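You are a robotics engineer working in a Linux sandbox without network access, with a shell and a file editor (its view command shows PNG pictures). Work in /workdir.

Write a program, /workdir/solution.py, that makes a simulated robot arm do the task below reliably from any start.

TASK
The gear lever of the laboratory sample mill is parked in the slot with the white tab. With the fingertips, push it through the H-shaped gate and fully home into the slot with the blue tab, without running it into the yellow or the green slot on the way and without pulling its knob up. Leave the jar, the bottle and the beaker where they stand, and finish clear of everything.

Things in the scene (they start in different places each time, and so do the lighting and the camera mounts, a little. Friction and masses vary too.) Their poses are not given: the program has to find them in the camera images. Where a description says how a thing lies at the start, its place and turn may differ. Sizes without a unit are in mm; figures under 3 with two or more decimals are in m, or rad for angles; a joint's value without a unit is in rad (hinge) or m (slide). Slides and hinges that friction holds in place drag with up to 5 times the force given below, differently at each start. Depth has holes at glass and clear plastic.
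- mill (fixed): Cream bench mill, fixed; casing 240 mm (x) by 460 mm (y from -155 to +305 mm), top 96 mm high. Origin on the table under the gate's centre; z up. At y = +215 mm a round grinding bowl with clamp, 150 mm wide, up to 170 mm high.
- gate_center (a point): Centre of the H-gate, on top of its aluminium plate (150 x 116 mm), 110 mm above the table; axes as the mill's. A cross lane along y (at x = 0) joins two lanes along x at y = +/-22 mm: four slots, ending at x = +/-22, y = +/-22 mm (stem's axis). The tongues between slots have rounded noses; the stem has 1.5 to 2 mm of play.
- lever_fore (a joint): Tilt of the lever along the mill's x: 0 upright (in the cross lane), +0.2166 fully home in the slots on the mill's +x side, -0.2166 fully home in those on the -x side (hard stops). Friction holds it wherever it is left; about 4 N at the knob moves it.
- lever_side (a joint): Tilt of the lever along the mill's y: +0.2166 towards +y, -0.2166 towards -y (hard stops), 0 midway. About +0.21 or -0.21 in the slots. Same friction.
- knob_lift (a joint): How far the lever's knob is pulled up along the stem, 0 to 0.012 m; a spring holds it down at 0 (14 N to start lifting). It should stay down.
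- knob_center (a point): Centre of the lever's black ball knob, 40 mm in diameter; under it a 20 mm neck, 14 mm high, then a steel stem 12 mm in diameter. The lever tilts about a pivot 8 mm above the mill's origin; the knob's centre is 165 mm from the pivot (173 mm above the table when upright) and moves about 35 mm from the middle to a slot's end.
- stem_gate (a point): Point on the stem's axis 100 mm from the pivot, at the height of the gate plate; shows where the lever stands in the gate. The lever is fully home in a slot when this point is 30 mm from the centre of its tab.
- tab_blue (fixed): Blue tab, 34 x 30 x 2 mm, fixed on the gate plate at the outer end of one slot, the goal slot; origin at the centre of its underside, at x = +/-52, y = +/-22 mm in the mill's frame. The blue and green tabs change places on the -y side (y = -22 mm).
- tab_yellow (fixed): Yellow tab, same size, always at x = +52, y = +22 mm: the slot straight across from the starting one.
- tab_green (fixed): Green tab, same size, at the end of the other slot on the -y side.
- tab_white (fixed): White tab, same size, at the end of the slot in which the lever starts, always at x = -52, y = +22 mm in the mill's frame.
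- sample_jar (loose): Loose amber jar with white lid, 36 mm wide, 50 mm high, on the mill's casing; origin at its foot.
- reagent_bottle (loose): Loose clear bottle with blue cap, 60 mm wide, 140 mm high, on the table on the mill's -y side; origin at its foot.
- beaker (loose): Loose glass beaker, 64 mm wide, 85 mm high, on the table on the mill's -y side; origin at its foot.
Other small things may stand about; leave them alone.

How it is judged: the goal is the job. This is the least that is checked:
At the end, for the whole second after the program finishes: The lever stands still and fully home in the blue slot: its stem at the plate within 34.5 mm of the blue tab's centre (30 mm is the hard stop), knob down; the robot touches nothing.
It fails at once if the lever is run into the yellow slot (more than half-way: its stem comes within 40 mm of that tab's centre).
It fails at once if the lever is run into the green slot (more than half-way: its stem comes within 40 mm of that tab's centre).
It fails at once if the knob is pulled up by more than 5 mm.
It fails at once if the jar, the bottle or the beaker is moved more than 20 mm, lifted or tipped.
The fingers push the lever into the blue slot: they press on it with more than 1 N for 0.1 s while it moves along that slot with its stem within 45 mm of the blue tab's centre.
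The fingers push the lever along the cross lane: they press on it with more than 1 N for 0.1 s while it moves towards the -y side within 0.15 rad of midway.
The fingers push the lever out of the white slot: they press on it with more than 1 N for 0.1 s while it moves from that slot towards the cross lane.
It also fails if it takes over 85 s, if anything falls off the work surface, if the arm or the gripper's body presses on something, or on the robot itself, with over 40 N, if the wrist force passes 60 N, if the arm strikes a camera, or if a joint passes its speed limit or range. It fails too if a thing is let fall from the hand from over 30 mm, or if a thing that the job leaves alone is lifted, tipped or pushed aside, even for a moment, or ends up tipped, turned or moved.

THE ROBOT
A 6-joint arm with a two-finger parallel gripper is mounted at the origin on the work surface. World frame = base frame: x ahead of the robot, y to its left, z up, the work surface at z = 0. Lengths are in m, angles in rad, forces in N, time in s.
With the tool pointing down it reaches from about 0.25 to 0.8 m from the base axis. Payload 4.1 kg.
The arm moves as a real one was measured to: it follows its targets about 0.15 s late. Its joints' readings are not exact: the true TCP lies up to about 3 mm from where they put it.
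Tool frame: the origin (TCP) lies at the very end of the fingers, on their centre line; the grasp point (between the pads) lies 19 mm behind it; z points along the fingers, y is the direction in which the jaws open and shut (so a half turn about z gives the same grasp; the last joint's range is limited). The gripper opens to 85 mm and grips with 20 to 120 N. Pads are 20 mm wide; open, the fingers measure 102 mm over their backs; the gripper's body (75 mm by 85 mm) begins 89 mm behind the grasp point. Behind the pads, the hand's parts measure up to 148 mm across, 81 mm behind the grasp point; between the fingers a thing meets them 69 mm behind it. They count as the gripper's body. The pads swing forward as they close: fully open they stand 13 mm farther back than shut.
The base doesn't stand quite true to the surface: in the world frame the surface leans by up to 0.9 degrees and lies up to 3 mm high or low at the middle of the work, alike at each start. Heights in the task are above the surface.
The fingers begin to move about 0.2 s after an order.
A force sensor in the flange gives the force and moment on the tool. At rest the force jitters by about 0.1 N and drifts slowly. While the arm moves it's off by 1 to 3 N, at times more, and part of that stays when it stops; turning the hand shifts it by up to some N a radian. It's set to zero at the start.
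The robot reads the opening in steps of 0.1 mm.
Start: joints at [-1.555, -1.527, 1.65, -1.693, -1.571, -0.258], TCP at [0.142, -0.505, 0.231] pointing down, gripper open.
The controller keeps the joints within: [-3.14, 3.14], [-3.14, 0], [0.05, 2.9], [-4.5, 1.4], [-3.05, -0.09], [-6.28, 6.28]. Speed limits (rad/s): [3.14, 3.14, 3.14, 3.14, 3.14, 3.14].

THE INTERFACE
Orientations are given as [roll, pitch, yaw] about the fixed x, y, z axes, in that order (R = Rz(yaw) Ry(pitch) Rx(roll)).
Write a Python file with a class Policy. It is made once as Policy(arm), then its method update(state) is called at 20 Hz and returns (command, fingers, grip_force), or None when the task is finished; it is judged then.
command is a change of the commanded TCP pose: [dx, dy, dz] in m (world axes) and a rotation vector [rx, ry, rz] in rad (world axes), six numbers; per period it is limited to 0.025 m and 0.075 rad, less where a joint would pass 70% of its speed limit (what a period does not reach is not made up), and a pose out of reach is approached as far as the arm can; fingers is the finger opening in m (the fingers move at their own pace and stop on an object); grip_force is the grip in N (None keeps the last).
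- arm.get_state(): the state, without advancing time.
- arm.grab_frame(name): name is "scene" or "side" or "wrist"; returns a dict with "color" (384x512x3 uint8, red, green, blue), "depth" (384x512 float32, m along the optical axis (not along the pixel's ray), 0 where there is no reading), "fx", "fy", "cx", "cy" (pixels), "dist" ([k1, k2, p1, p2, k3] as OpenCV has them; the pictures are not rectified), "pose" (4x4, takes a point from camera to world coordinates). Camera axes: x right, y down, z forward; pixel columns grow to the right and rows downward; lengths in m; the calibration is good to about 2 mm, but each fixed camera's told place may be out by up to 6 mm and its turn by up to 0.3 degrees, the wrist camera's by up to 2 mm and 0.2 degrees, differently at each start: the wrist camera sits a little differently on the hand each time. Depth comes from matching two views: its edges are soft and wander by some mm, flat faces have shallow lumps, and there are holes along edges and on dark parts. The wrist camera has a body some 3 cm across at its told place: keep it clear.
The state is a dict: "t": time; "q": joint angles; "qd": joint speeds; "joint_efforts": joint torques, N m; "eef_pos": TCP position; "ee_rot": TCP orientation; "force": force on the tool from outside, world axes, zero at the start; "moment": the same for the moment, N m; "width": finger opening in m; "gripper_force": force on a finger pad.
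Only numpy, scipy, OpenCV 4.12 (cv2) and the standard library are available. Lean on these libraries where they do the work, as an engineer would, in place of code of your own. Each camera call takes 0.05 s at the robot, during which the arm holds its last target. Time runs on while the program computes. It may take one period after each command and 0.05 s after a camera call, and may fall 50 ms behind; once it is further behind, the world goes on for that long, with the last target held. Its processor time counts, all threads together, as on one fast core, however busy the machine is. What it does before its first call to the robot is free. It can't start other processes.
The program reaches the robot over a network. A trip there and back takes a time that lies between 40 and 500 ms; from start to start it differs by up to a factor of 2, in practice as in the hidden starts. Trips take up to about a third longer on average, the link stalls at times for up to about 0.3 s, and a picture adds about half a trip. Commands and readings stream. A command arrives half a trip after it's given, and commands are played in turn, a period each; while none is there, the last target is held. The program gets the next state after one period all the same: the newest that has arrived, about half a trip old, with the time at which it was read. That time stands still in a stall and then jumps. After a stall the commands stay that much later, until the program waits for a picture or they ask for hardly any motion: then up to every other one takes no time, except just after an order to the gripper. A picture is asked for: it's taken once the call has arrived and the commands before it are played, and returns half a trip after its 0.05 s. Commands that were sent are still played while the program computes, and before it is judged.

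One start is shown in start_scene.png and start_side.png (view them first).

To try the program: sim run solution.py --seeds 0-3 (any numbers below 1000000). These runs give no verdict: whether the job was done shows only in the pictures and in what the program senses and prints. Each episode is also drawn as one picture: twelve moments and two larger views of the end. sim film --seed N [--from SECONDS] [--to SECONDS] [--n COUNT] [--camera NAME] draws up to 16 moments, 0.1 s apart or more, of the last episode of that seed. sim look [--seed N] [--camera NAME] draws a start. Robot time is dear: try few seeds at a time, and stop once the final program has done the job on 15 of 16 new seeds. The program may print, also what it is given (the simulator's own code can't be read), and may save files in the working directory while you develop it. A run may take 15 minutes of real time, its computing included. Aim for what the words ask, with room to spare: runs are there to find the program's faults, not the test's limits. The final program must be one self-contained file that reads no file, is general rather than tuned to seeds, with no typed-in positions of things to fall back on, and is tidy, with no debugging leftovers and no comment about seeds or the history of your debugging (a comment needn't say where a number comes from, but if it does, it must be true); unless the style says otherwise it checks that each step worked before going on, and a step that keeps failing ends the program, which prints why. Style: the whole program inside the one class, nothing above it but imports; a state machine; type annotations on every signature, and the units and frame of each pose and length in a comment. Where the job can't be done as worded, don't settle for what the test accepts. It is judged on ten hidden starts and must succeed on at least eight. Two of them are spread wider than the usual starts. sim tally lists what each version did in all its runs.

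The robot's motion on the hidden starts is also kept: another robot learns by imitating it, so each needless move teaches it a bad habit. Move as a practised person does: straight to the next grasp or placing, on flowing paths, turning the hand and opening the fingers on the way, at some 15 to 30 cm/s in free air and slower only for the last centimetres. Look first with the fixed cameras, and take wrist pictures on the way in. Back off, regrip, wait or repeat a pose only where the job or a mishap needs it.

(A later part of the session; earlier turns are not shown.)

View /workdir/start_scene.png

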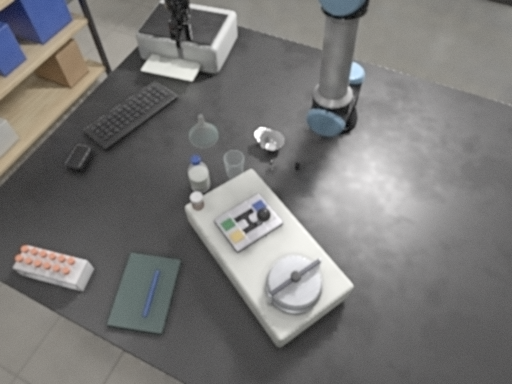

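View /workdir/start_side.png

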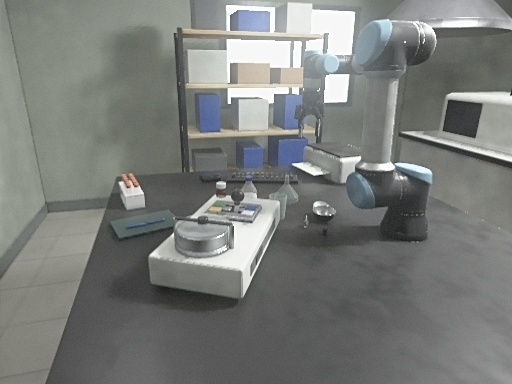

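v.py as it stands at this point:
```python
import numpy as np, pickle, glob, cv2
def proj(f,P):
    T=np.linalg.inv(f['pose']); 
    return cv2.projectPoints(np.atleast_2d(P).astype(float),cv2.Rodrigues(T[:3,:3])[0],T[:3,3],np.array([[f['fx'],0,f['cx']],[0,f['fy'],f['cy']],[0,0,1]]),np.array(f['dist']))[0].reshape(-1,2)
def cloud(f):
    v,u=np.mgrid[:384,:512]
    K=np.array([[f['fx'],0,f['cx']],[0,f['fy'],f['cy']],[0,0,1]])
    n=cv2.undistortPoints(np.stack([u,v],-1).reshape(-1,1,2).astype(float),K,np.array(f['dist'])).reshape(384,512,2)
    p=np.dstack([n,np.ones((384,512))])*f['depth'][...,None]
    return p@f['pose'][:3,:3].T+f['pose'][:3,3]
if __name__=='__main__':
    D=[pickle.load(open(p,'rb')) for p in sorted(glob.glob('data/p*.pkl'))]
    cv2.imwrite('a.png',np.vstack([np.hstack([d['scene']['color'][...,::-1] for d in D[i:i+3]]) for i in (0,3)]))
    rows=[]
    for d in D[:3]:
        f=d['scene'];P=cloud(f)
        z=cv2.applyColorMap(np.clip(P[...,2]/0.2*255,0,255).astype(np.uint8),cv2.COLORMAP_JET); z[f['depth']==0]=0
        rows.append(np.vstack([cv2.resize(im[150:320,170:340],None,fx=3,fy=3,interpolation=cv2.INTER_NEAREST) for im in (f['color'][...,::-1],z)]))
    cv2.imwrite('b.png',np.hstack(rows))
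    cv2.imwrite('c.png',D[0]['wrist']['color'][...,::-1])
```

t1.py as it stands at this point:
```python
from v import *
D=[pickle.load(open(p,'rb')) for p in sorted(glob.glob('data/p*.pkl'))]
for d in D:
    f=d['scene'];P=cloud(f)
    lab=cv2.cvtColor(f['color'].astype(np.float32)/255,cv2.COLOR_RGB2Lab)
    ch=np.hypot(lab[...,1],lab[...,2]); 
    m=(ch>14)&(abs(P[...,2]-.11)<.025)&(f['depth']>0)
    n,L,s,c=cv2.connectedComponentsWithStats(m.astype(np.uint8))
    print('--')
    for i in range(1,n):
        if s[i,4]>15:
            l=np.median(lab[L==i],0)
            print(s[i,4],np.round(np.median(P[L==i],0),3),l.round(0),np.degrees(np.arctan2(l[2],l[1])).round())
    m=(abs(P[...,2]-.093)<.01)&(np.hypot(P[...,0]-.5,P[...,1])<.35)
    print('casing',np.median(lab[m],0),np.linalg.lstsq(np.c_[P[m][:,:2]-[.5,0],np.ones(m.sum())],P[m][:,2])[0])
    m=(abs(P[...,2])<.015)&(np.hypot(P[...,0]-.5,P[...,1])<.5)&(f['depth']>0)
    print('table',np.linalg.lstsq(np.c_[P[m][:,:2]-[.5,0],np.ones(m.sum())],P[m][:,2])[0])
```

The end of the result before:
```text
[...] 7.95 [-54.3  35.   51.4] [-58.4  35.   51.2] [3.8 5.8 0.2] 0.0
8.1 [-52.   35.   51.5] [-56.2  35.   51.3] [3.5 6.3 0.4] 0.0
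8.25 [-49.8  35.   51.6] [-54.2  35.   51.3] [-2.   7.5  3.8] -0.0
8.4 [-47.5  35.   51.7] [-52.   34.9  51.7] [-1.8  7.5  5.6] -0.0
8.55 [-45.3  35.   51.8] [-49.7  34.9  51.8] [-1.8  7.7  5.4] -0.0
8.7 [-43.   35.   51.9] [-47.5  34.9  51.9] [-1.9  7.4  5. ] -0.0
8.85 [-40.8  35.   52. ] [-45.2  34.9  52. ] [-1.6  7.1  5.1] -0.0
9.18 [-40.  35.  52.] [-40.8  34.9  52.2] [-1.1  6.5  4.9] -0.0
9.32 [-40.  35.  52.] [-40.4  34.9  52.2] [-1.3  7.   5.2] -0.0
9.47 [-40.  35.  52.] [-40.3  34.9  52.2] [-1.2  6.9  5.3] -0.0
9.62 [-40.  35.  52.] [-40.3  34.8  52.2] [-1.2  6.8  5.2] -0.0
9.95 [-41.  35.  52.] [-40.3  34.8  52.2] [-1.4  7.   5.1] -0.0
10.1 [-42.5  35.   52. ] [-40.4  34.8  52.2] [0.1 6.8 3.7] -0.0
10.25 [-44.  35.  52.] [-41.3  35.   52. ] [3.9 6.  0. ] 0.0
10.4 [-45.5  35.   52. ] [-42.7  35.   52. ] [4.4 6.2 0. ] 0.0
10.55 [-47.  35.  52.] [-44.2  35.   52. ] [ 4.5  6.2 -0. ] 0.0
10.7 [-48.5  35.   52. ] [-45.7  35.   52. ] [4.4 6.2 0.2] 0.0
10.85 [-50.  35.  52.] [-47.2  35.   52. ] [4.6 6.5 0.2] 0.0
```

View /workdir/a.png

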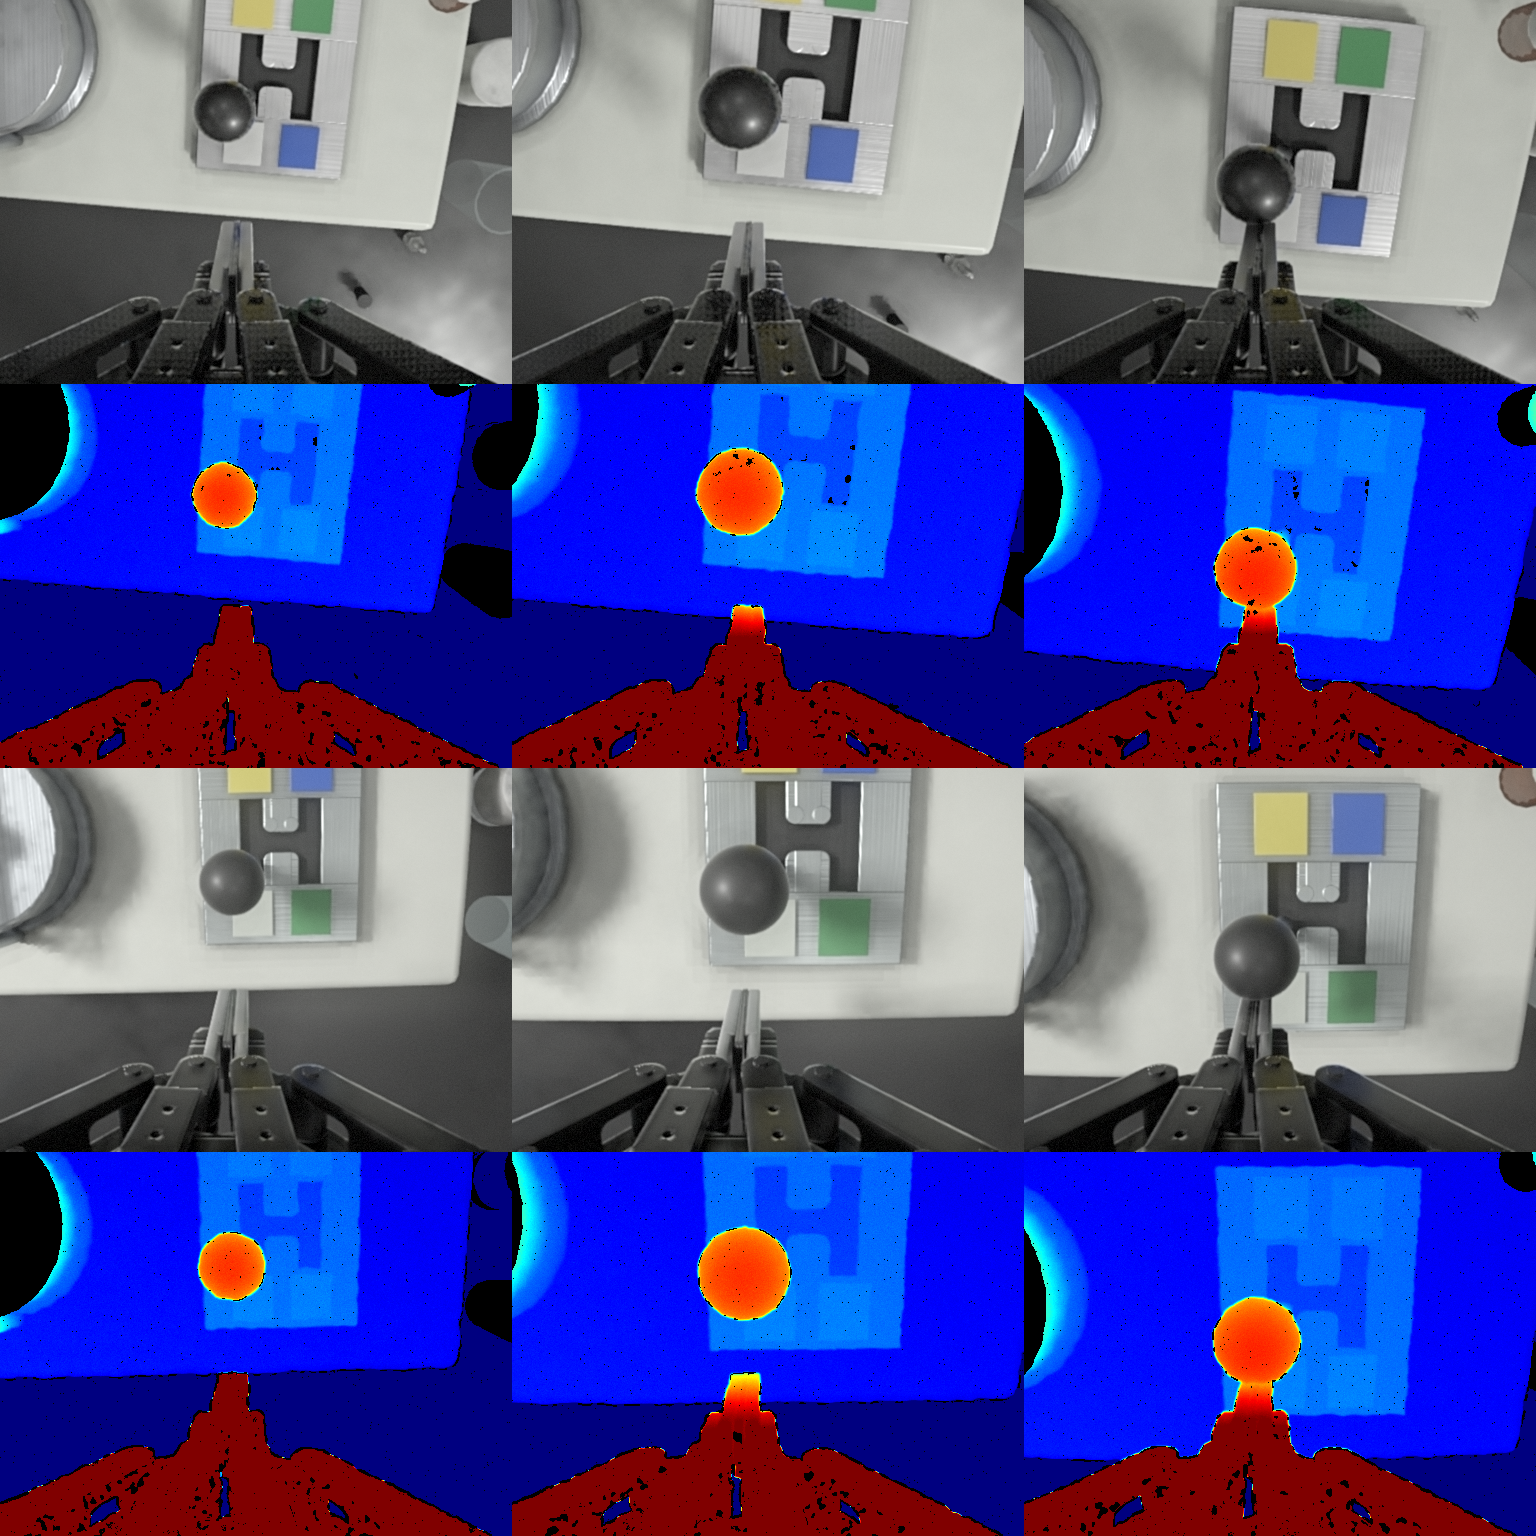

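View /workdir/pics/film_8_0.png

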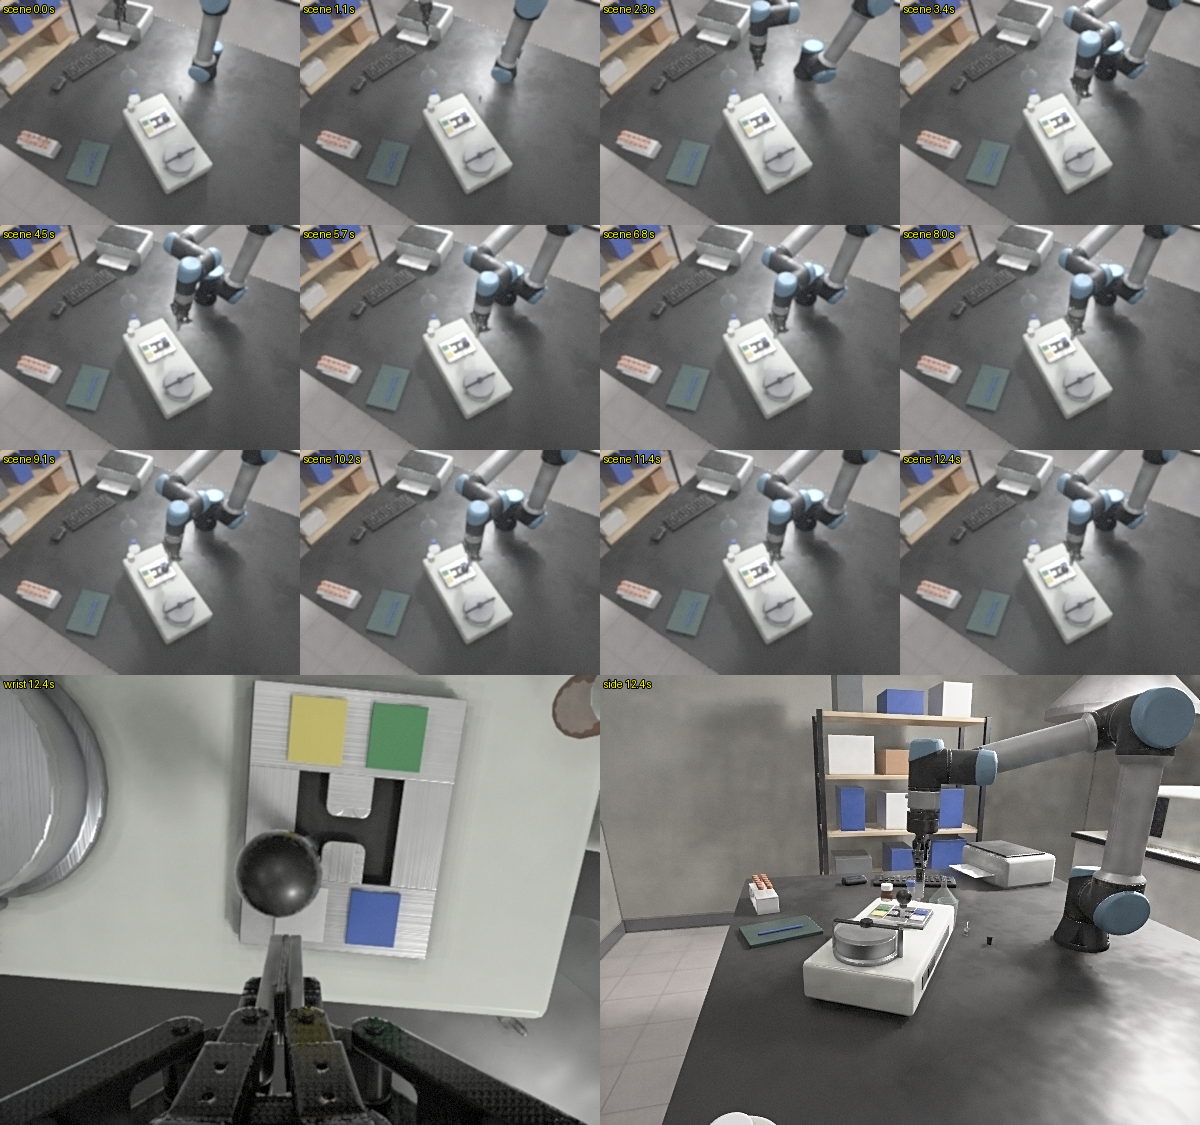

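```bash
cd /workdir; cat > t3.py <<'E'
from v import *
from scipy.spatial.transform import Rotation as Ro
from scipy.optimize import least_squares
np.set_printoptions(suppress=True,precision=1,linewidth=200)
for p in sorted(glob.glob('data/w*.pkl')):
    d=pickle.load(open(p,'rb'))
    M=Ro.from_euler('z',d['yaw']).as_matrix()
    print(p)
    for f in [d['scene']]+d['fr']:
        P=(cloud(f)-d['o'])@M*1e3; ok=f['depth']>0
        m=ok&(np.linalg.norm(P-[-25,35,62],axis=2)<30)&(P[...,2]>55)&(P[...,2]<85)
        m=cv2.erode(m.astype(np.uint8),np.ones((2,2))).astype(bool)
        q=P[m]; c0=np.median(q,0)-[0,0,14]
        r=least_squares(lambda c:np.linalg.norm(q-c,axis=1)-20,c0,loss='cauchy',f_scale=.7)
        r2=least_squares(lambda c:np.linalg.norm(q-c[:3],axis=1)-c[3],np.r_[r.x,20],loss='cauchy',f_scale=.7)
        lab=cv2.cvtColor(f['color'].astype(np.float32)/255,cv2.COLOR_RGB2Lab)
        ch=np.hypot(lab[...,1],lab[...,2]);h=np.degrees(np.arctan2(lab[...,2],lab[...,1]))
        c=[]
        for h0 in (90,145,-75):
            m=(ch>14)&(abs(P[...,2])<15)&(abs(h-h0)<25)&ok&(np.linalg.norm(P,axis=2)<100)
            n,L,st,_=cv2.connectedComponentsWithStats(m.astype(np.uint8)); k=L==1+np.argmax(st[1:,4]); c.append(P[k].mean(0))
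        m=ok&(abs(P[...,2]-c[0][2]+16)<8)&(abs(P[...,0])<100)&(abs(P[...,1])<130)&((abs(P[...,0])>90)|(abs(P[...,1])>75))
        q=P[m];pl=least_squares(lambda a:q[:,:2]@a[:2]+a[2]-q[:,2],[0,0,0.],loss='soft_l1').x
        print('knob',r.x,r2.x,round(np.median(abs(r.fun)),2),'tabs',*c,'plane',np.degrees(pl[:2]).round(2).tolist(),pl[2].round(1))
    f=d['fr'][1]; P=(cloud(f)-d['o'])@M*1e3-[-80,35,115]; 
    for z in range(-2,60,4):
        m=(f['depth']>0)&(abs(P[...,2]-z)<2)&(abs(P[...,0])<30)&(abs(P[...,1])<40)
        if m.sum()>5: print(z,m.sum(),np.percentile(P[m][:,0],[50,90]),np.percentile(P[m][:,1],[2,98]))
E
python3 t3.py
```

```text
data/w-0.45.pkl
knob [-21.4  35.2  56.6] [-21.   37.5  60.   16.9] 1.12 tabs [54.3 17.8  1.4] [ 50.2 -25.8   1.4] [-53.6 -19.3   3.6] plane [-1.33, -0.24] -14.9
knob [-20.3  39.4  49.8] [-20.3  39.4  49.7  20. ] 0.37 tabs [49.  19.8 -6.4] [ 47.4 -24.1  -6. ] [-50.6 -15.   -4.8] plane [-0.84, -0.32] -21.5
knob [-20.1  39.4  49.8] [-20.1  39.4  50.   19.8] 0.35 tabs [49.4 19.8 -6.2] [ 48.  -24.2  -5.9] [-50.5 -15.   -4.6] plane [-0.81, -0.32] -21.4
knob [-20.1  39.5  49.9] [-20.1  39.5  49.9  20. ] 0.32 tabs [39.6 14.7 -6.7] [ 38.2 -24.4  -5.8] [-50.4 -14.8  -4.7] plane [-0.78, -0.33] -21.4
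knob [-15.   38.7  50.6] [-15.   38.7  50.5  20.1] 0.36 tabs [56.9 19.3 -6.4] [ 53.1 -24.4  -6. ] [-50.  -15.1  -4.8] plane [-0.79, -0.33] -21.5
knob [-12.8  38.6  50.9] [-12.9  38.6  50.7  20.1] 0.37 tabs [56.9 19.3 -6.4] [ 53.1 -24.4  -6. ] [-50.1 -15.1  -4.8] plane [-0.78, -0.34] -21.5
knob [-12.7  38.7  50.9] [-12.7  38.6  51.1  19.8] 0.37 tabs [56.8 19.5 -6.3] [ 52.9 -24.3  -6. ] [-50.2 -15.   -4.7] plane [-0.79, -0.33] -21.4
-2 9 [7.1 7.9] [-5.1 21.2]
2 30 [8.2 9. ] [-11.9  19.2]
6 65 [9.1 9.5] [-6.9 11. ]
10 81 [9.3 9.8] [-14.5  13.8]
14 80 [9.4 9.8] [-12.9   8.6]
18 93 [9.5 9.9] [-9.2  8.4]
22 100 [ 9.6 10. ] [-7.2 18.5]
26 105 [ 9.7 10.3] [-11.9  16.7]
30 126 [ 9.8 10.3] [-12.1  12.2]
34 138 [ 9.8 10.4] [-14.8  15.1]
38 163 [ 9.6 10.1] [-13.7  14.9]
42 189 [9.5 9.9] [-11.6  15.1]
46 255 [ 9.2 10. ] [-13.3  13.2]
50 308 [8.8 9.8] [-12.3  14.2]
54 466 [7.2 9.7] [-12.4  13.5]
58 468 [6.7 9.5] [-13.8  13.1]
data/w0.57.pkl
knob [-26.2  32.2  55.2] [-22.7  32.9  61.1  15.1] 1.29 tabs [52.8 21.9 -0.1] [-52.8 -21.9   0.1] [ 52.7 -21.9  -0.9] plane [-0.67, 0.83] -15.7
knob [-25.7  36.8  64. ] [-25.7  36.8  64.5  19.6] 0.34 tabs [42.7 25.2  7.9] [-52.1 -19.4   9.1] [ 43.  -19.1   7.4] plane [-0.85, 0.41] -7.7
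knob [-25.8  36.7  64.1] [-25.8  36.7  64.6  19.6] 0.36 tabs [45.4 25.1  8. ] [-52.1 -19.5   9.2] [ 45.9 -19.1   7.5] plane [-0.84, 0.41] -7.5
knob [-25.7  36.8  64.1] [-25.6  36.8  64.2  19.9] 0.31 tabs [35.9 24.9  7.7] [-51.4 -19.5   9.1] [ 36.5 -19.3   7.2] plane [-0.83, 0.41] -7.6
knob [-13.4  36.7  65.5] [-13.4  36.7  65.9  19.7] 0.36 tabs [52.5 24.8  8. ] [-51.1 -19.4   9.2] [ 52.7 -19.1   7.7] plane [-0.82, 0.4] -7.4
knob [-11.1  36.8  65.7] [-11.1  36.7  66.1  19.7] 0.36 tabs [52.4 24.8  8. ] [-51.1 -19.4   9.2] [ 52.6 -19.1   7.7] plane [-0.82, 0.4] -7.4
knob [-11.5  36.6  65.6] [-11.5  36.6  65.7  19.9] 0.37 tabs [52.3 24.7  8. ] [-50.9 -19.6   9.2] [ 52.6 -19.1   7.6] plane [-0.83, 0.39] -7.4
-2 14 [6.6 7.9] [-10.   10.1]
2 29 [8.6 9.1] [-5.1 19.3]
6 51 [9.4 9.9] [-4.7  9.9]
10 77 [ 9.6 10. ] [-9.2 20.4]
14 81 [ 9.9 10.3] [-4.8 10.2]
18 94 [10.  10.4] [-7.4 10.4]
22 96 [10.  10.4] [-5.  21.2]
26 111 [10.1 10.4] [-4.4 13.4]
30 120 [10.  10.4] [-4.4 14.9]
34 149 [10.  10.5] [-10.   16.8]
38 146 [ 9.8 10.2] [-6.3 19.5]
42 188 [ 9.6 10.1] [-14.1  15.5]
46 266 [8.9 9.9] [-11.3  16.4]
50 297 [8.8 9.9] [-10.4  15.7]
54 489 [7.1 9.8] [-10.7  15.7]
58 480 [6.9 9.9] [-11.4  21.8]
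```

```bash
cd /workdir; cat > solution.py <<'E'
import itertools
from collections import deque
from enum import Enum, auto
from typing import Any, Optional

import cv2
import numpy as np
from scipy.optimize import least_squares
from scipy.spatial.transform import Rotation


class Policy:
    """Shifts the mill's lever from the white slot to the blue one with the shut fingertips.

    The lever is never gripped. It gets three strokes: out of the white slot, along the cross
    lane and into the blue slot. Between them the fingertips swing round the knob. A wrist
    picture after each stroke shows where the lever stands, and that decides the next one.

    Units are m, rad, s and N. Frames:
      world: the robot's base frame.
      gate:  origin at the centre of the H on top of the plate, axes as the mill's.
      tool:  origin at the TCP, z along the fingers. While pushing, its x is the gate's x.
    """

    class State(Enum):
        SURVEY = auto()    # find the gate with the scene camera
        APPROACH = auto()  # travel to above the gate
        SIGHT = auto()     # measure the gate with the wrist camera
        CHECK = auto()     # measure the lever and choose the next stroke
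        PUSH = auto()      # swing behind the knob and push it
        SETTLE = auto()    # let the arm catch up with the end of the stroke
        WITHDRAW = auto()  # rise clear of the knob
        DONE = auto()

    class Stroke(Enum):
        TO_LANE = "bringing the lever to the cross lane"
        ACROSS = "pushing the lever along the cross lane"
        HOME = "pushing the lever home into the blue slot"

    PERIOD = 0.05  # s

    # The mill (m, gate frame unless noted).
    PLATE_HEIGHT = 0.110                    # above the table
    CASING_Z = -0.014                       # top of the casing
    TAB_Z = 0.002                           # top of the tabs
    TAB_XY = np.array([0.052, 0.022])       # centre of the yellow tab; the others mirror it
    TAB_HALF = np.array([0.017, 0.015])     # half sizes of a tab
    PIVOT = np.array([0.0, 0.0, -0.102])
    LEVER_LENGTH = 0.165                    # pivot to the knob's centre
    KNOB_RADIUS = 0.020
    KNOB_TRAVEL = 0.035                     # knob's centre, from the middle to a hard stop
    TAB_HUES = {"yellow": 1.66, "green": 2.58, "blue": -1.32}  # rad, in the Lab colour plane

    # The hand (m).
    TIP_HALF = np.array([0.010, 0.0075])    # half sizes of the shut fingertips, tool x and y
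    TIP_DEPTH = 0.012                       # TCP below the centre of the upright knob
    GRIP = 120.0                            # N, holds the shut fingers stiff

    # Motion.
    SIGHT_POINT = np.array([-0.060, 0.0, 0.125])  # m, gate frame: TCP for the first wrist picture
    CLEAR_Z = 0.125                         # m, gate frame: TCP height that clears the knob
    SWING_RADIUS = 0.048                    # m, from the knob's centre: control radius of a swing
    LEAD_IN = 0.004                         # m, gap to the knob at which a stroke begins
    SEAT_PRESS = 0.001                      # m, ordered past the hard stop to seat the lever
    FREE_SPEED, SWING_SPEED, PUSH_SPEED, SEAT_SPEED = 0.30, 0.16, 0.05, 0.01  # m/s
    ACCELERATION = 0.5                      # m/s^2

    # Checks.
    LANE_TOLERANCE = 0.0022                 # m, knob off a lane's centre line
    HOME_TOLERANCE = 0.0015                 # m, knob short of the hard stop
    FORCE_LIMIT = 35.0                      # N, ends a stroke
    MAX_TRIES = 3

    def __init__(self, arm: Any) -> None:
        self.arm = arm
        self.state = self.State.SURVEY
        self.handlers = {
            self.State.SURVEY: self._survey, self.State.APPROACH: self._approach,
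            self.State.SIGHT: self._sight, self.State.CHECK: self._check,
            self.State.PUSH: self._push, self.State.SETTLE: self._settle,
            self.State.WITHDRAW: self._withdraw,
        }
        self.reading = arm.get_state()
        self.position = np.array(self.reading["eef_pos"])  # commanded TCP, m, world
        self.rotation = Rotation.from_euler("xyz", self.reading["ee_rot"])  # commanded, world
        self.path: deque = deque()           # TCP poses to come, one a period (m, world)
        self.gate_origin = np.zeros(3)       # m, world
        self.gate_axes = np.eye(3)           # columns: the gate's axes in the world
        self.blue_side = 0.0                 # sign of the blue tab's x in the gate frame
        self.rest_force = np.zeros(3)        # N, world: what the sensor reads in free air
        self.stroke: Optional[Policy.Stroke] = None
        self.tries: dict = {}
        self.settle_until = 0.0              # s
        self.failure: Optional[str] = None

    # ------------------------------------------------------------------ state machine

    def update(self, state: dict) -> Optional[tuple]:
        """Runs the states until one of them has a pose for this period."""
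        self.reading = state
        while self.state is not self.State.DONE:
            before = self.state
            self.state = self.handlers[before]()
            if self.state is before:
                return self._next_command(), 0.0, self.GRIP
        print(f"Gave up: {self.failure}." if self.failure else "The lever is home in the blue slot.")
        return None

    def _survey(self) -> "Policy.State":
        if not self._locate_gate(self.arm.grab_frame("scene")):
            return self._retry(self.State.SURVEY, "the scene camera does not show the gate's tabs")
        start = self._to_gate(self.position)
        self._plan(np.linspace(start, self.SIGHT_POINT, 200), self.FREE_SPEED)
        return self.State.APPROACH

    def _approach(self) -> "Policy.State":
        return self.State.APPROACH if self.path else self.State.SIGHT

    def _sight(self) -> "Policy.State":
        frame = self.arm.grab_frame("wrist")
        if not self._locate_gate(frame):
            return self._retry(self.State.SIGHT, "the wrist camera does not show the gate's tabs")
        self.rest_force = np.array(self.arm.get_state()["force"])
        return self._choose_stroke(frame)

    def _check(self) -> "Policy.State":
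        return self._choose_stroke(self.arm.grab_frame("wrist"))

    def _push(self) -> "Policy.State":
        if np.linalg.norm(self.reading["force"] - self.rest_force) > self.FORCE_LIMIT:
            self.path.clear()
        if self.path:
            return self.State.PUSH
        self.settle_until = self.reading["t"] + 0.6
        return self.State.SETTLE

    def _settle(self) -> "Policy.State":
        lag = np.linalg.norm(self.reading["eef_pos"] - self.position)  # m
        if lag > 0.0008 and self.reading["t"] < self.settle_until:
            return self.State.SETTLE
        return self._begin_withdrawal() if self.stroke is self.Stroke.HOME else self.State.CHECK

    def _withdraw(self) -> "Policy.State":
        if self.path:
            return self.State.WITHDRAW
        return self.State.DONE if self.failure else self.State.CHECK

    def _retry(self, state: "Policy.State", reason: str) -> "Policy.State":
        """Repeats a state, or gives up when it has failed too often."""
        self.tries[state] = self.tries.get(state, 0) + 1
        return state if self.tries[state] < self.MAX_TRIES else self._give_up(reason)

    def _give_up(self, reason: str) -> "Policy.State":
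        self.failure = reason
        return self._begin_withdrawal() if self.stroke else self.State.DONE

    def _choose_stroke(self, frame: dict) -> "Policy.State":
        """Finds the knob in a wrist picture and starts the stroke that its place calls for."""
        knob = self._locate_knob(frame)  # m, gate frame
        if knob is None:
            return self._retry(self.State.CHECK, "the wrist camera does not show the knob")
        x, y = knob[:2]
        if y < -self.KNOB_TRAVEL + self.LANE_TOLERANCE:
            if x * self.blue_side > self.KNOB_TRAVEL - self.HOME_TOLERANCE:
                return self.State.DONE
            stroke, goal = self.Stroke.HOME, [self.blue_side * (self.KNOB_TRAVEL + self.SEAT_PRESS), y]
        elif abs(x) > self.LANE_TOLERANCE:
            stroke, goal = self.Stroke.TO_LANE, [0.0, y]
        else:
            stroke, goal = self.Stroke.ACROSS, [x, -self.KNOB_TRAVEL]
        self.tries[stroke] = self.tries.get(stroke, 0) + 1
        if self.tries[stroke] > self.MAX_TRIES:
            return self._give_up(f"{stroke.value} failed {self.MAX_TRIES} times")
        self.stroke = stroke
        self._plan_stroke(knob[:2], np.array(goal))
        return self.State.PUSH

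    # ------------------------------------------------------------------ motion

    def _plan_stroke(self, knob: np.ndarray, goal: np.ndarray) -> None:
        """Plans a swing behind the knob and a push to the goal (both xy, m, gate frame)."""
        self.heading = (goal - knob) / np.linalg.norm(goal - knob)
        reach = self.KNOB_RADIUS + np.abs(self.heading) @ self.TIP_HALF  # m, TCP to knob's centre

        # The fingertips rise and fall with the spot of the ball that they touch, so that they
        # roll on it; rising a little less than it does keeps their drag on the knob downward.
        centres = np.linspace(knob - self.LEAD_IN * self.heading, goal, 100)
        roll = 0.85 * self.KNOB_RADIUS / self.LEVER_LENGTH * (centres @ self.heading)
        push = np.column_stack([centres - reach * self.heading,
                                self._knob_height(centres) - self.TIP_DEPTH + roll])
        speeds = np.full(len(push), self.PUSH_SPEED)
        if self.stroke is self.Stroke.HOME:
            speeds[np.linalg.norm(centres - goal, axis=1) < 0.004] = self.SEAT_SPEED

        swing = self._swing(self._to_gate(self.position), push[0], knob)[:-1]
        self._plan(np.vstack([swing, push]), np.r_[np.full(len(swing), self.SWING_SPEED), speeds],
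                   turned_at=len(swing))

    def _swing(self, start: np.ndarray, end: np.ndarray, knob: np.ndarray) -> np.ndarray:
        """A curve round the knob (xy) that leaves and meets it head on (all m, gate frame)."""
        u = np.linspace(0.0, 1.0, 100)
        ease = u * u * (3 - 2 * u)
        first, last = complex(*(start[:2] - knob)), complex(*(end[:2] - knob))
        angle = np.angle(first) + np.angle(last / first) * ease
        radius = (1 - u) ** 3 * abs(first) + 3 * u * (1 - u) * self.SWING_RADIUS + u ** 3 * abs(last)
        return np.column_stack([knob[0] + radius * np.cos(angle), knob[1] + radius * np.sin(angle),
                                start[2] + (end[2] - start[2]) * ease])

    def _begin_withdrawal(self) -> "Policy.State":
        """Plans a curve off the knob and up, to where the wrist camera sees it."""
        start = self._to_gate(self.position)  # m, gate frame, as are the other points
        eased = start - np.r_[0.015 * self.heading, 0.0]
        above = np.r_[eased[:2], self.CLEAR_Z]
        end = np.array([self.blue_side * self.KNOB_TRAVEL - 0.010, start[1], self.CLEAR_Z])
        end[0] = min(end[0], above[0])
        u = np.linspace(0.0, 1.0, 100)[:, None]
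        self._plan((1 - u) ** 3 * start + 3 * u * (1 - u) * ((1 - u) * eased + u * above) + u ** 3 * end,
                   self.SWING_SPEED)
        return self.State.WITHDRAW

    def _plan(self, points: np.ndarray, speeds: Any, turned_at: int = -1) -> None:
        """Times a dense curve (m, gate frame) from rest to rest under speed limits (m/s).

        The hand turns on the way and is square to the gate from the point `turned_at` on.
        """
        steps = np.diff(points, axis=0)
        lengths = np.linalg.norm(steps, axis=1)
        bends = np.linalg.norm(np.diff(steps / lengths[:, None], axis=0), axis=1) / lengths[1:]  # 1/m
        speeds = np.minimum(speeds, np.r_[0.0, np.sqrt(self.ACCELERATION / (bends + 1e-9)), 0.0])
        distance = np.r_[0.0, np.cumsum(lengths)]
        gaps = np.abs(distance[:, None] - distance)
        speeds = np.sqrt(np.min(speeds ** 2 + 2 * self.ACCELERATION * gaps, axis=1))
        times = np.r_[0.0, np.cumsum(2 * lengths / (speeds[:-1] + speeds[1:]))]
        ticks = np.linspace(0.0, times[-1], int(np.ceil(times[-1] / self.PERIOD)) + 1)[1:]
        samples = np.column_stack([np.interp(ticks, times, axis) for axis in points.T])

        square = Rotation.from_matrix(self.gate_axes @ np.diag([1.0, -1.0, -1.0]))  # tool in world
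        turn = (square * self.rotation.inv()).as_rotvec()
        shares = np.minimum(np.interp(ticks, times, distance) / distance[turned_at], 1.0)
        self.path = deque((self.gate_origin + self.gate_axes @ sample,
                           Rotation.from_rotvec(share * turn) * self.rotation)
                          for sample, share in zip(samples, shares))

    def _next_command(self) -> np.ndarray:
        """The step (m and rad, world) to the path's next pose; none if there is no path."""
        if not self.path:
            return np.zeros(6)
        position, rotation = self.path.popleft()
        command = np.r_[position - self.position, (rotation * self.rotation.inv()).as_rotvec()]
        self.position, self.rotation = position, rotation
        return command

    def _to_gate(self, points: np.ndarray) -> np.ndarray:
        """Points (m) from the world frame to the gate frame."""
        return (points - self.gate_origin) @ self.gate_axes

    def _knob_height(self, centres: np.ndarray) -> np.ndarray:
        """The z of the knob's centre for each of its xy (m, gate frame)."""
        return self.PIVOT[2] + np.sqrt(self.LEVER_LENGTH ** 2 - np.sum(centres ** 2, axis=-1))

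    # ------------------------------------------------------------------ perception

    @staticmethod
    def _rays(frame: dict, pixels: np.ndarray) -> np.ndarray:
        """Rays (world axes, 1 m long along the optical axis) through (column, row) pixels."""
        matrix = np.array([[frame["fx"], 0, frame["cx"]], [0, frame["fy"], frame["cy"]], [0, 0, 1]])
        flat = cv2.undistortPoints(pixels.reshape(-1, 1, 2).astype(float), matrix,
                                   np.asarray(frame["dist"], float)).reshape(-1, 2)
        return np.column_stack([flat, np.ones(len(flat))]) @ frame["pose"][:3, :3].T

    def _points(self, frame: dict, mask: np.ndarray) -> np.ndarray:
        """The points (m, world) of the masked pixels that have a depth."""
        rows, columns = np.nonzero(mask & (frame["depth"] > 0))
        if not len(rows):
            return np.empty((0, 3))
        rays = self._rays(frame, np.column_stack([columns, rows]))
        return frame["pose"][:3, 3] + rays * frame["depth"][rows, columns, None]

    def _cloud(self, frame: dict, stride: int) -> np.ndarray:
        """The points (m, world) of every stride-th row and column."""
        mask = np.zeros(frame["depth"].shape, bool)
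        mask[::stride, ::stride] = True
        return self._points(frame, mask)

    def _tab_candidates(self, frame: dict) -> dict:
        """For each colour, the patches at the plate's height: (centre in m, world; outline in pixels)."""
        lab = cv2.cvtColor(frame["color"], cv2.COLOR_RGB2Lab).astype(np.float32) - 128
        chroma, hue = cv2.cartToPolar(lab[..., 1], lab[..., 2])
        found: dict = {name: [] for name in self.TAB_HUES}
        for name, tab_hue in self.TAB_HUES.items():
            mask = (chroma > 11) & (np.cos(hue - tab_hue) > np.cos(0.45))
            for outline in cv2.findContours(mask.astype(np.uint8), cv2.RETR_EXTERNAL,
                                            cv2.CHAIN_APPROX_NONE)[0]:
                if cv2.contourArea(outline) < 10:
                    continue
                patch = cv2.drawContours(np.zeros(mask.shape, np.uint8), [outline], 0, 1, cv2.FILLED)
                points = self._points(frame, patch > 0)
                if len(points) < 10:
                    continue
                centre = np.median(points, axis=0)
                spread = np.median(np.linalg.norm(points - centre, axis=1))  # m
                if abs(centre[2] - self.PLATE_HEIGHT) < 0.035 and 0.005 < spread < 0.020:
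                    found[name].append((centre, outline.reshape(-1, 2)))
        return found

    def _locate_gate(self, frame: dict) -> bool:
        """Sets the gate's pose and the blue side from the three coloured tabs, if they are seen."""
        found = self._tab_candidates(frame)
        best, best_error = None, 0.012  # m
        for tabs in itertools.product(found["yellow"], found["green"], found["blue"]):
            seen = np.array([centre for centre, _ in tabs])  # m, world
            for side in (1.0, -1.0):
                layout = self.TAB_XY * [[1, 1], [-side, -1], [side, -1]]  # m, gate frame
                model, spots = (layout - layout.mean(0)) @ [1, 1j], (seen - seen.mean(0)) @ [1, 1j, 0]
                yaw = np.angle(np.vdot(model, spots))
                error = np.abs(model * np.exp(1j * yaw) - spots).max()
                if error < best_error:
                    best, best_error = (tabs, seen, side, layout, yaw), error
        if best is None:
            return False
        tabs, seen, side, layout, yaw = best
        axes = Rotation.from_euler("z", yaw).as_matrix()
        origin = seen.mean(0) - axes @ np.r_[layout.mean(0), self.TAB_Z]

        # The casing's top round the plate gives the lean.
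        local = (self._cloud(frame, 4) - origin) @ axes
        x, y, z = np.abs(local - [0.0, 0.0, self.CASING_Z]).T
        top = local[(z < 0.008) & (x < 0.105) & (y < 0.125) & ((x > 0.090) | (y > 0.075))]
        if len(top) < 30:
            return False
        slope_x, slope_y, _ = np.linalg.lstsq(np.c_[top[:, :2], np.ones(len(top))], top[:, 2], rcond=None)[0]
        axes = axes @ Rotation.from_rotvec([slope_y, -slope_x, 0.0]).as_matrix()

        # The tabs' outlines give the place and the turn, even where a tab is partly hidden.
        eye = (frame["pose"][:3, 3] - origin) @ axes
        rays = self._rays(frame, np.vstack([outline for _, outline in tabs])) @ axes
        edges = (eye + rays * (self.TAB_Z - eye[2]) / rays[:, 2:])[:, :2]
        centres = np.repeat(layout, [len(outline) for _, outline in tabs], axis=0)

        def off_outline(fit: np.ndarray) -> np.ndarray:
            """Distances (m) from the tabs' edges for a shift (m), a turn (rad) and a blur (m)."""
            cos, sin = np.cos(fit[2]), np.sin(fit[2])
            moved = (edges - fit[:2]) @ np.array([[cos, -sin], [sin, cos]])
            return np.max(np.abs(moved - centres) - self.TAB_HALF, axis=1) - fit[3]

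        fit = np.zeros(4)
        for scale in (0.003, 0.0007):  # m
            fit = least_squares(off_outline, fit, loss="cauchy", f_scale=scale, x_scale=[1, 1, 15, 1]).x
        self.gate_origin = origin + axes[:, :2] @ fit[:2]
        self.gate_axes = axes @ Rotation.from_euler("z", fit[2]).as_matrix()
        self.blue_side = side
        return True

    def _locate_knob(self, frame: dict) -> Optional[np.ndarray]:
        """The knob's centre (m, gate frame) from a wrist picture, if it is seen."""
        points = self._to_gate(self._cloud(frame, 2))
        points = points[(np.abs(points[:, :2]).max(axis=1) < 0.060) & (np.abs(points[:, 2] - 0.072) < 0.014)]
        if len(points) < 100:
            return None

        # Try the places the knob can be at, then fit the ball to the points of the best one.
        grid = np.array(list(itertools.product(np.linspace(-1, 1, 25) * self.KNOB_TRAVEL, repeat=2)))
        places = np.column_stack([grid, self._knob_height(grid)])
        off_ball = np.abs(cdist(places, points[::4]) - self.KNOB_RADIUS)
        centre = places[np.argmax(np.sum(off_ball < 0.002, axis=1))]
        for band in (0.004, 0.002):  # m
            ball = points[np.abs(np.linalg.norm(points - centre, axis=1) - self.KNOB_RADIUS) < band]
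            if len(ball) < 100:
                return None
            centre = least_squares(lambda c: np.linalg.norm(ball - c, axis=1) - self.KNOB_RADIUS,
                                   centre, loss="cauchy", f_scale=0.0007).x
        on_lever = abs(np.linalg.norm(centre - self.PIVOT) - self.LEVER_LENGTH) < 0.004
        return centre if on_lever else None
E
sed -i 's/^from scipy.spatial.transform/from scipy.spatial.distance import cdist\n&/' solution.py
cat > t4.py <<'E'
import pickle,glob,numpy as np,time
from solution import *
np.set_printoptions(suppress=True,precision=1,linewidth=200)
class A:
    def get_state(s): return dict(eef_pos=np.zeros(3),ee_rot=np.zeros(3))
p=Policy(A())
def show(f,k):
    t=time.process_time();ok=p._locate_gate(f);t1=time.process_time()
    kn=p._locate_knob(f) if k else None
    print(ok,p.gate_origin*1e3,Rotation.from_matrix(p.gate_axes).as_euler('xyz',degrees=True),p.blue_side,None if kn is None else (kn*1e3,round(np.linalg.norm(kn-p.PIVOT)*1e3,1)),round(t1-t,3),round(time.process_time()-t1,3))
for n in sorted(glob.glob('data/p*.pkl')): show(pickle.load(open(n,'rb'))['scene'],0)
for n in sorted(glob.glob('data/w*.pkl')):
    d=pickle.load(open(n,'rb'));print(n);show(d['scene'],0)
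    for f in d['fr']: show(f,1)
E
OMP_NUM_THREADS=1 python3 t4.py
```

```text
True [582.6  17.9 101.3] [ 0.7  0.7 32. ] 1.0 None 0.118 0.0
True [526.2  33.4 106.7] [ 0.5  0.3 -5.6] -1.0 None 0.02 0.0
True [564.9  -3.7 105.6] [0.  0.7 9.7] 1.0 None 0.019 0.0
True [527.  -53.6 119.1] [ -0.1   1.  -30.7] -1.0 None 0.021 0.0
True [537.   26.3 115.4] [-0.   1.3 -5.7] 1.0 None 0.023 0.0
True [524.1  -5.7 110.9] [ 0.1  1.1 -1.4] -1.0 None 0.019 0.0
data/w-0.45.pkl
True [527.  -53.6 119.1] [ -0.1   1.  -30.7] -1.0 None 0.027 0.0
True [529.9 -52.7 110.9] [ -0.4   0.8 -30.9] -1.0 (array([-27. ,  34.7,  57.4]), np.float64(165.4)) 0.018 0.013
True [529.9 -52.7 111. ] [ -0.4   0.8 -31. ] -1.0 (array([-26.9,  34.6,  57.3]), np.float64(165.2)) 0.018 0.013
True [530.1 -52.7 110.7] [ -0.4   0.7 -30.9] -1.0 (array([-26.9,  34.6,  57.7]), np.float64(165.6)) 0.019 0.015
True [530.1 -53.  111. ] [ -0.4   0.8 -31.1] -1.0 (array([-22. ,  34.5,  58.3]), np.float64(165.4)) 0.017 0.016
True [530.1 -53.  111. ] [ -0.4   0.8 -31.1] -1.0 (array([-19.9,  34.6,  58.6]), np.float64(165.5)) 0.017 0.015
True [530.1 -52.8 111. ] [ -0.4   0.8 -31.1] -1.0 (array([-19.7,  34.5,  58.5]), np.float64(165.3)) 0.016 0.015
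data/w0.57.pkl
True [582.6  17.9 101.3] [ 0.7  0.7 32. ] 1.0 None 0.019 0.0
True [581.2  19.6 109.7] [ 0.4  0.8 33. ] 1.0 (array([-25.6,  34.5,  57.4]), np.float64(165.1)) 0.016 0.012
True [581.4  19.5 109.9] [ 0.4  0.8 32.9] 1.0 (array([-25.8,  34.6,  57.2]), np.float64(165.0)) 0.016 0.011
True [581.6  19.8 109.5] [ 0.4  0.7 33.1] 1.0 (array([-25.9,  34.6,  57.7]), np.float64(165.5)) 0.016 0.013
True [582.2  19.9 110. ] [ 0.4  0.8 32.8] 1.0 (array([-14.5,  34.6,  58.8]), np.float64(165.1)) 0.016 0.013
True [582.2  19.8 110. ] [ 0.4  0.8 32.8] 1.0 (array([-12.3,  34.6,  58.9]), np.float64(165.1)) 0.015 0.014
True [582.2  19.8 109.9] [ 0.4  0.8 32.8] 1.0 (array([-12.3,  34.6,  59.1]), np.float64(165.2)) 0.014 0.013
```

```bash
cd /workdir; python3 - <<'E'
s=open('solution.py').read()
a=s.index('    def _locate_gate(');b=s.index('    def _locate_knob(')
s=s[:a]+'''    def _tab_layout(self, blue_side: float) -> np.ndarray:
        """The centres (xy, m, gate frame) of the yellow, the green and the blue tab."""
        return self.TAB_XY * [[1, 1], [-blue_side, -1], [blue_side, -1]]

    def _find_gate(self, frame: dict) -> bool:
        """Sets the gate's pose and the blue side from three patches that lie as the tabs do."""
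        found = self._tab_candidates(frame)
        best, best_error = None, 0.012  # m
        for tabs in itertools.product(*found):
            seen = np.array([centre for centre, _ in tabs])  # m, world
            for side in (1.0, -1.0):
                layout = self._tab_layout(side)
                model, spots = (layout - layout.mean(0)) @ [1, 1j], (seen - seen.mean(0)) @ [1, 1j, 0]
                yaw = np.angle(np.vdot(model, spots))  # rad
                error = np.abs(model * np.exp(1j * yaw) - spots).max()  # m
                if error < best_error:
                    best, best_error = (seen, side, yaw), error
        if best is None:
            return False
        seen, self.blue_side, yaw = best
        self.gate_axes = Rotation.from_euler("z", yaw).as_matrix()
        middle = np.r_[self._tab_layout(self.blue_side).mean(0), self.TAB_Z]  # m, gate frame
        self.gate_origin = seen.mean(0) - self.gate_axes @ middle
        self._level_gate(frame)
        self._refine_gate(frame, found)
        return True

    def _level_gate(self, frame: dict) -> None:
        """Leans the gate frame as the casing's top round the plate leans."""
        points = self._to_gate(self._cloud(frame, 4))  # m, gate frame
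        x, y, z = np.abs(points - [0.0, 0.0, self.CASING_Z]).T
        top = points[(z < 0.008) & (x < 0.105) & (y < 0.125) & ((x > 0.090) | (y > 0.075))]
        if len(top) >= 30:
            slope_x, slope_y, _ = np.linalg.lstsq(np.c_[top[:, :2], np.ones(len(top))], top[:, 2], rcond=None)[0]
            self.gate_axes = self.gate_axes @ Rotation.from_rotvec([slope_y, -slope_x, 0.0]).as_matrix()

    def _refine_gate(self, frame: dict, found: list) -> None:
        """Fits the gate's place and turn to the outlines of its tabs, if two or more show."""
        tabs = [(place, self._to_gate(centre)[2], outline)
                for place, patches in zip(self._tab_layout(self.blue_side), found)
                for centre, outline in patches if np.linalg.norm(self._to_gate(centre)[:2] - place) < 0.015]
        if len(tabs) < 2:
            return
        places, heights, outlines = zip(*tabs)  # m, gate frame; m, gate frame; pixels
        eye = self._to_gate(frame["pose"][:3, 3])  # m, gate frame, as are the edges
        rays = self._rays(frame, np.vstack(outlines)) @ self.gate_axes
        edges = (eye + rays * (np.mean(heights) - eye[2]) / rays[:, 2:])[:, :2]
        centres = np.repeat(places, [len(outline) for outline in outlines], axis=0)

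        def off_outline(fit: np.ndarray) -> np.ndarray:
            """Distances (m) from the tabs' edges for a shift (m), a turn (rad) and a blur (m)."""
            cos, sin = np.cos(fit[2]), np.sin(fit[2])
            moved = (edges - fit[:2]) @ np.array([[cos, -sin], [sin, cos]])
            return np.max(np.abs(moved - centres) - self.TAB_HALF, axis=1) - fit[3]

        # The robust loss discounts the stretches where the knob, the hand or the picture's
        # border cuts a tab off.
        fit = np.zeros(4)
        for scale in (0.003, 0.0007):  # m
            fit = least_squares(off_outline, fit, loss="cauchy", f_scale=scale, x_scale=[1, 1, 15, 1]).x
        self.gate_origin = self.gate_origin + self.gate_axes @ np.r_[fit[:2], np.mean(heights) - self.TAB_Z]
        self.gate_axes = self.gate_axes @ Rotation.from_euler("z", fit[2]).as_matrix()

'''+s[b:]
s=s.replace('self._locate_gate(','self._find_gate(')
s=s.replace('''        return self._choose_stroke(self.arm.grab_frame("wrist"))''','''        frame = self.arm.grab_frame("wrist")
        self._refine_gate(frame, self._tab_candidates(frame))
        return self._choose_stroke(frame)''')
s=s.replace('''_tab_candidates(self, frame: dict) -> dict''','_tab_candidates(self, frame: dict) -> list')
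s=s.replace('''        found: dict = {name: [] for name in self.TAB_HUES}
        for name, tab_hue in self.TAB_HUES.items():''','''        found: list = [[] for _ in self.TAB_HUES]
        for patches, tab_hue in zip(found, self.TAB_HUES):''').replace('found[name].append','patches.append')
s=s.replace('''{"yellow": 1.66, "green": 2.58, "blue": -1.32}  # rad, in the Lab colour plane''','''(1.66, 2.58, -1.32)          # rad in the Lab colour plane: yellow, green, blue''')
open('solution.py','w').write(s)
E
sed -i 's/_locate_gate/_find_gate/' t4.py; python3 t4.py | tail -8
cat > dbg_tail.py <<'E'

Base=Policy
import pickle
class Rec:
    def __init__(s,arm): s.a=arm; s.fr=[]
    def get_state(s): return s.a.get_state()
    def grab_frame(s,n):
        f=s.a.grab_frame(n); s.fr.append((n,f)); return f
class Policy(Base):
    def __init__(s,arm):
        s.log=[]; s.looks=[]; super().__init__(Rec(arm))
    def _locate_knob(s,f):
        k=super()._locate_knob(f)
        tcp=s._to_gate(s.position)
        s.looks.append((len(s.arm.fr)-1,k,s.position.copy(),s.rotation.as_matrix(),s.gate_origin,s.gate_axes))
        r=lambda v:np.round(v*1e3,1).tolist()
        print(f"t={s.reading['t']:.2f} after {s.stroke and s.stroke.name} knob",None if k is None else (r(k),'L',r(np.linalg.norm(k-s.PIVOT)),'k-tcp',r(k-tcp)),'F',np.round((s.reading['force']-s.rest_force)@s.gate_axes,1).tolist())
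        return k
    def update(s,st):
        r=super().update(st)
        s.log.append((st,s.state.name,s.stroke and s.stroke.name,s.position.copy()))
        if r is None:
            yaw=np.degrees(np.arctan2(s.gate_axes[1,0],s.gate_axes[0,0]))
            tag=f"{s.gate_origin[0]*1e3:.0f}_{s.gate_origin[1]*1e3:.0f}_{yaw:.0f}"
            print('tag',tag,'blue',s.blue_side)
            pickle.dump(dict(log=s.log,fr=s.arm.fr,looks=s.looks,o=s.gate_origin,A=s.gate_axes,f0=s.rest_force),open(f'/workdir/data/r{tag}.pkl','wb'))
        return r
E
cat > go.sh <<'E'
cat solution.py dbg_tail.py > dbg.py; sim run dbg.py --seeds $1
E
cat > pl.py <<'E'
import pickle,sys,numpy as np
np.set_printoptions(suppress=True,precision=1,linewidth=200)
d=pickle.load(open(f'data/r{sys.argv[1]}.pkl','rb'))
for st,s,k,p in d['log']:
    if k: print(f"{st['t']:.2f}",s,k,(p-d['o'])@d['A']*1e3,(st['eef_pos']-d['o'])@d['A']*1e3,(st['force']-d['f0'])@d['A'],round(st['width']*1e3,1))
E
sh go.sh 0-2
```

```text
data/w0.57.pkl
True [582.8  18.  101.6] [ 0.7  0.7 32. ] 1.0 None 0.018 0.0
True [581.2  19.6 110. ] [ 0.4  0.8 33. ] 1.0 (array([-25.6,  34.4,  57.1]), np.float64(164.8)) 0.015 0.011
True [581.3  19.5 110.2] [ 0.4  0.8 32.9] 1.0 (array([-25.8,  34.5,  56.9]), np.float64(164.7)) 0.015 0.011
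True [581.6  19.8 109.8] [ 0.4  0.7 33.1] 1.0 (array([-25.9,  34.5,  57.4]), np.float64(165.2)) 0.015 0.012
True [582.1  19.9 110.3] [ 0.4  0.8 32.8] 1.0 (array([-14.5,  34.5,  58.5]), np.float64(164.8)) 0.015 0.013
True [582.2  19.9 110.3] [ 0.4  0.8 32.8] 1.0 (array([-12.3,  34.5,  58.6]), np.float64(164.8)) 0.015 0.013
True [582.2  19.8 110.2] [ 0.4  0.8 32.8] 1.0 (array([-12.3,  34.6,  58.8]), np.float64(164.9)) 0.015 0.012
seed 0: ran (15.1 s, 0.07 s of it while the program computed)
  peaks (forces smoothed over 0.04 s; joint_speed as a share of its limit): {'wrist_N': 11.71, 'joint_speed': 0.24}
  printed:
    t=2.81 after None knob ([-27.0, 34.5, 57.3], 'L', 165.2, 'k-tcp', [34.4, 37.4, -76.2]) F [0.1, 0.3, -0.4]
    t=4.98 after TO_LANE knob ([-2.4, 34.5, 59.4], 'L', 165.1, 'k-tcp', [28.3, 0.1, 12.2]) F [-7.9, 1.1, 8.0]
    t=6.36 after TO_LANE knob ([-2.2, 34.4, 59.5], 'L', 165.1, 'k-tcp', [28.0, -0.1, 12.2]) F [-6.8, 0.5, 1.9]
    t=9.58 after ACROSS knob ([-1.7, -29.5, 60.3], 'L', 165.0, 'k-tcp', [-0.2, -22.6, 9.4]) F [-2.8, 5.8, 6.2]
    t=11.06 after ACROSS knob ([-1.9, -29.9, 60.3], 'L', 165.0, 'k-tcp', [-0.0, -22.6, 9.4]) F [0.5, 6.2, -0.0]
    t=12.53 after ACROSS knob ([-1.7, -30.6, 59.9], 'L', 164.8, 'k-tcp', [0.1, -22.6, 9.3]) F [-0.1, 6.6, 0.3]
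    Gave up: pushing the lever along the cross lane failed 3 times.
    tag 530_-53_-31 blue -1.0
seed 1: ran (13.27 s, 0.07 s of it while the program computed)
  peaks (forces smoothed over 0.04 s; joint_speed as a share of its limit): {'wrist_N': 12.09, 'joint_speed': 0.23}
  printed:
    t=2.91 after None knob ([-26.8, 34.7, 57.1], 'L', 165.0, 'k-tcp', [33.2, 36.7, -59.4]) F [0.0, -0.1, 0.1]
    t=4.93 after TO_LANE knob ([-2.0, 34.6, 59.2], 'L', 164.8, 'k-tcp', [28.6, -0.3, 12.2]) F [-4.9, 1.0, 5.4]
    t=7.91 after ACROSS knob ([-1.5, -27.9, 60.3], 'L', 164.7, 'k-tcp', [0.1, -20.9, 9.7]) F [-0.7, 5.8, 6.6]
    t=9.38 after ACROSS knob ([-1.4, -28.5, 60.2], 'L', 164.7, 'k-tcp', [0.0, -20.8, 9.4]) F [-1.2, 6.6, 3.5]
    t=10.86 after ACROSS knob ([-1.5, -28.4, 60.2], 'L', 164.6, 'k-tcp', [-0.1, -21.1, 9.3]) F [-0.5, 5.7, 3.3]
    Gave up: pushing the lever along the cross lane failed 3 times.
    tag 582_19_33 blue 1.0
seed 2: ran (9.88 s, 0.07 s of it while the program computed)
  peaks (forces smoothed over 0.04 s; joint_speed as a share of its limit): {'wrist_N': 12.21, 'joint_speed': 0.25}
  printed:
    t=2.93 after None knob ([-25.8, 34.4, 57.0], 'L', 164.7, 'k-tcp', [35.5, 31.5, -63.3]) F [-0.5, 0.8, -0.5]
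    t=4.93 after TO_LANE knob ([-2.6, 34.7, 59.0], 'L', 164.7, 'k-tcp', [27.8, 0.3, 11.8]) F [-7.8, 1.2, 8.4]
    t=6.22 after TO_LANE knob ([-2.5, 34.6, 59.0], 'L', 164.7, 'k-tcp', [27.6, 0.0, 11.7]) F [-7.2, 0.8, 3.0]
    t=7.53 after TO_LANE knob ([-2.4, 34.7, 59.0], 'L', 164.8, 'k-tcp', [27.6, 0.1, 11.7]) F [-7.0, 0.9, 3.0]
    Gave up: bringing the lever to the cross lane failed 3 times.
    tag 527_29_-5 blue -1.0
seed 0 drawn, picture: /workdir/pics/film_11_0.png
seed 1 drawn, picture: /workdir/pics/film_11_1.png
seed 2 drawn, picture: /workdir/pics/film_11_2.png
3 run
```

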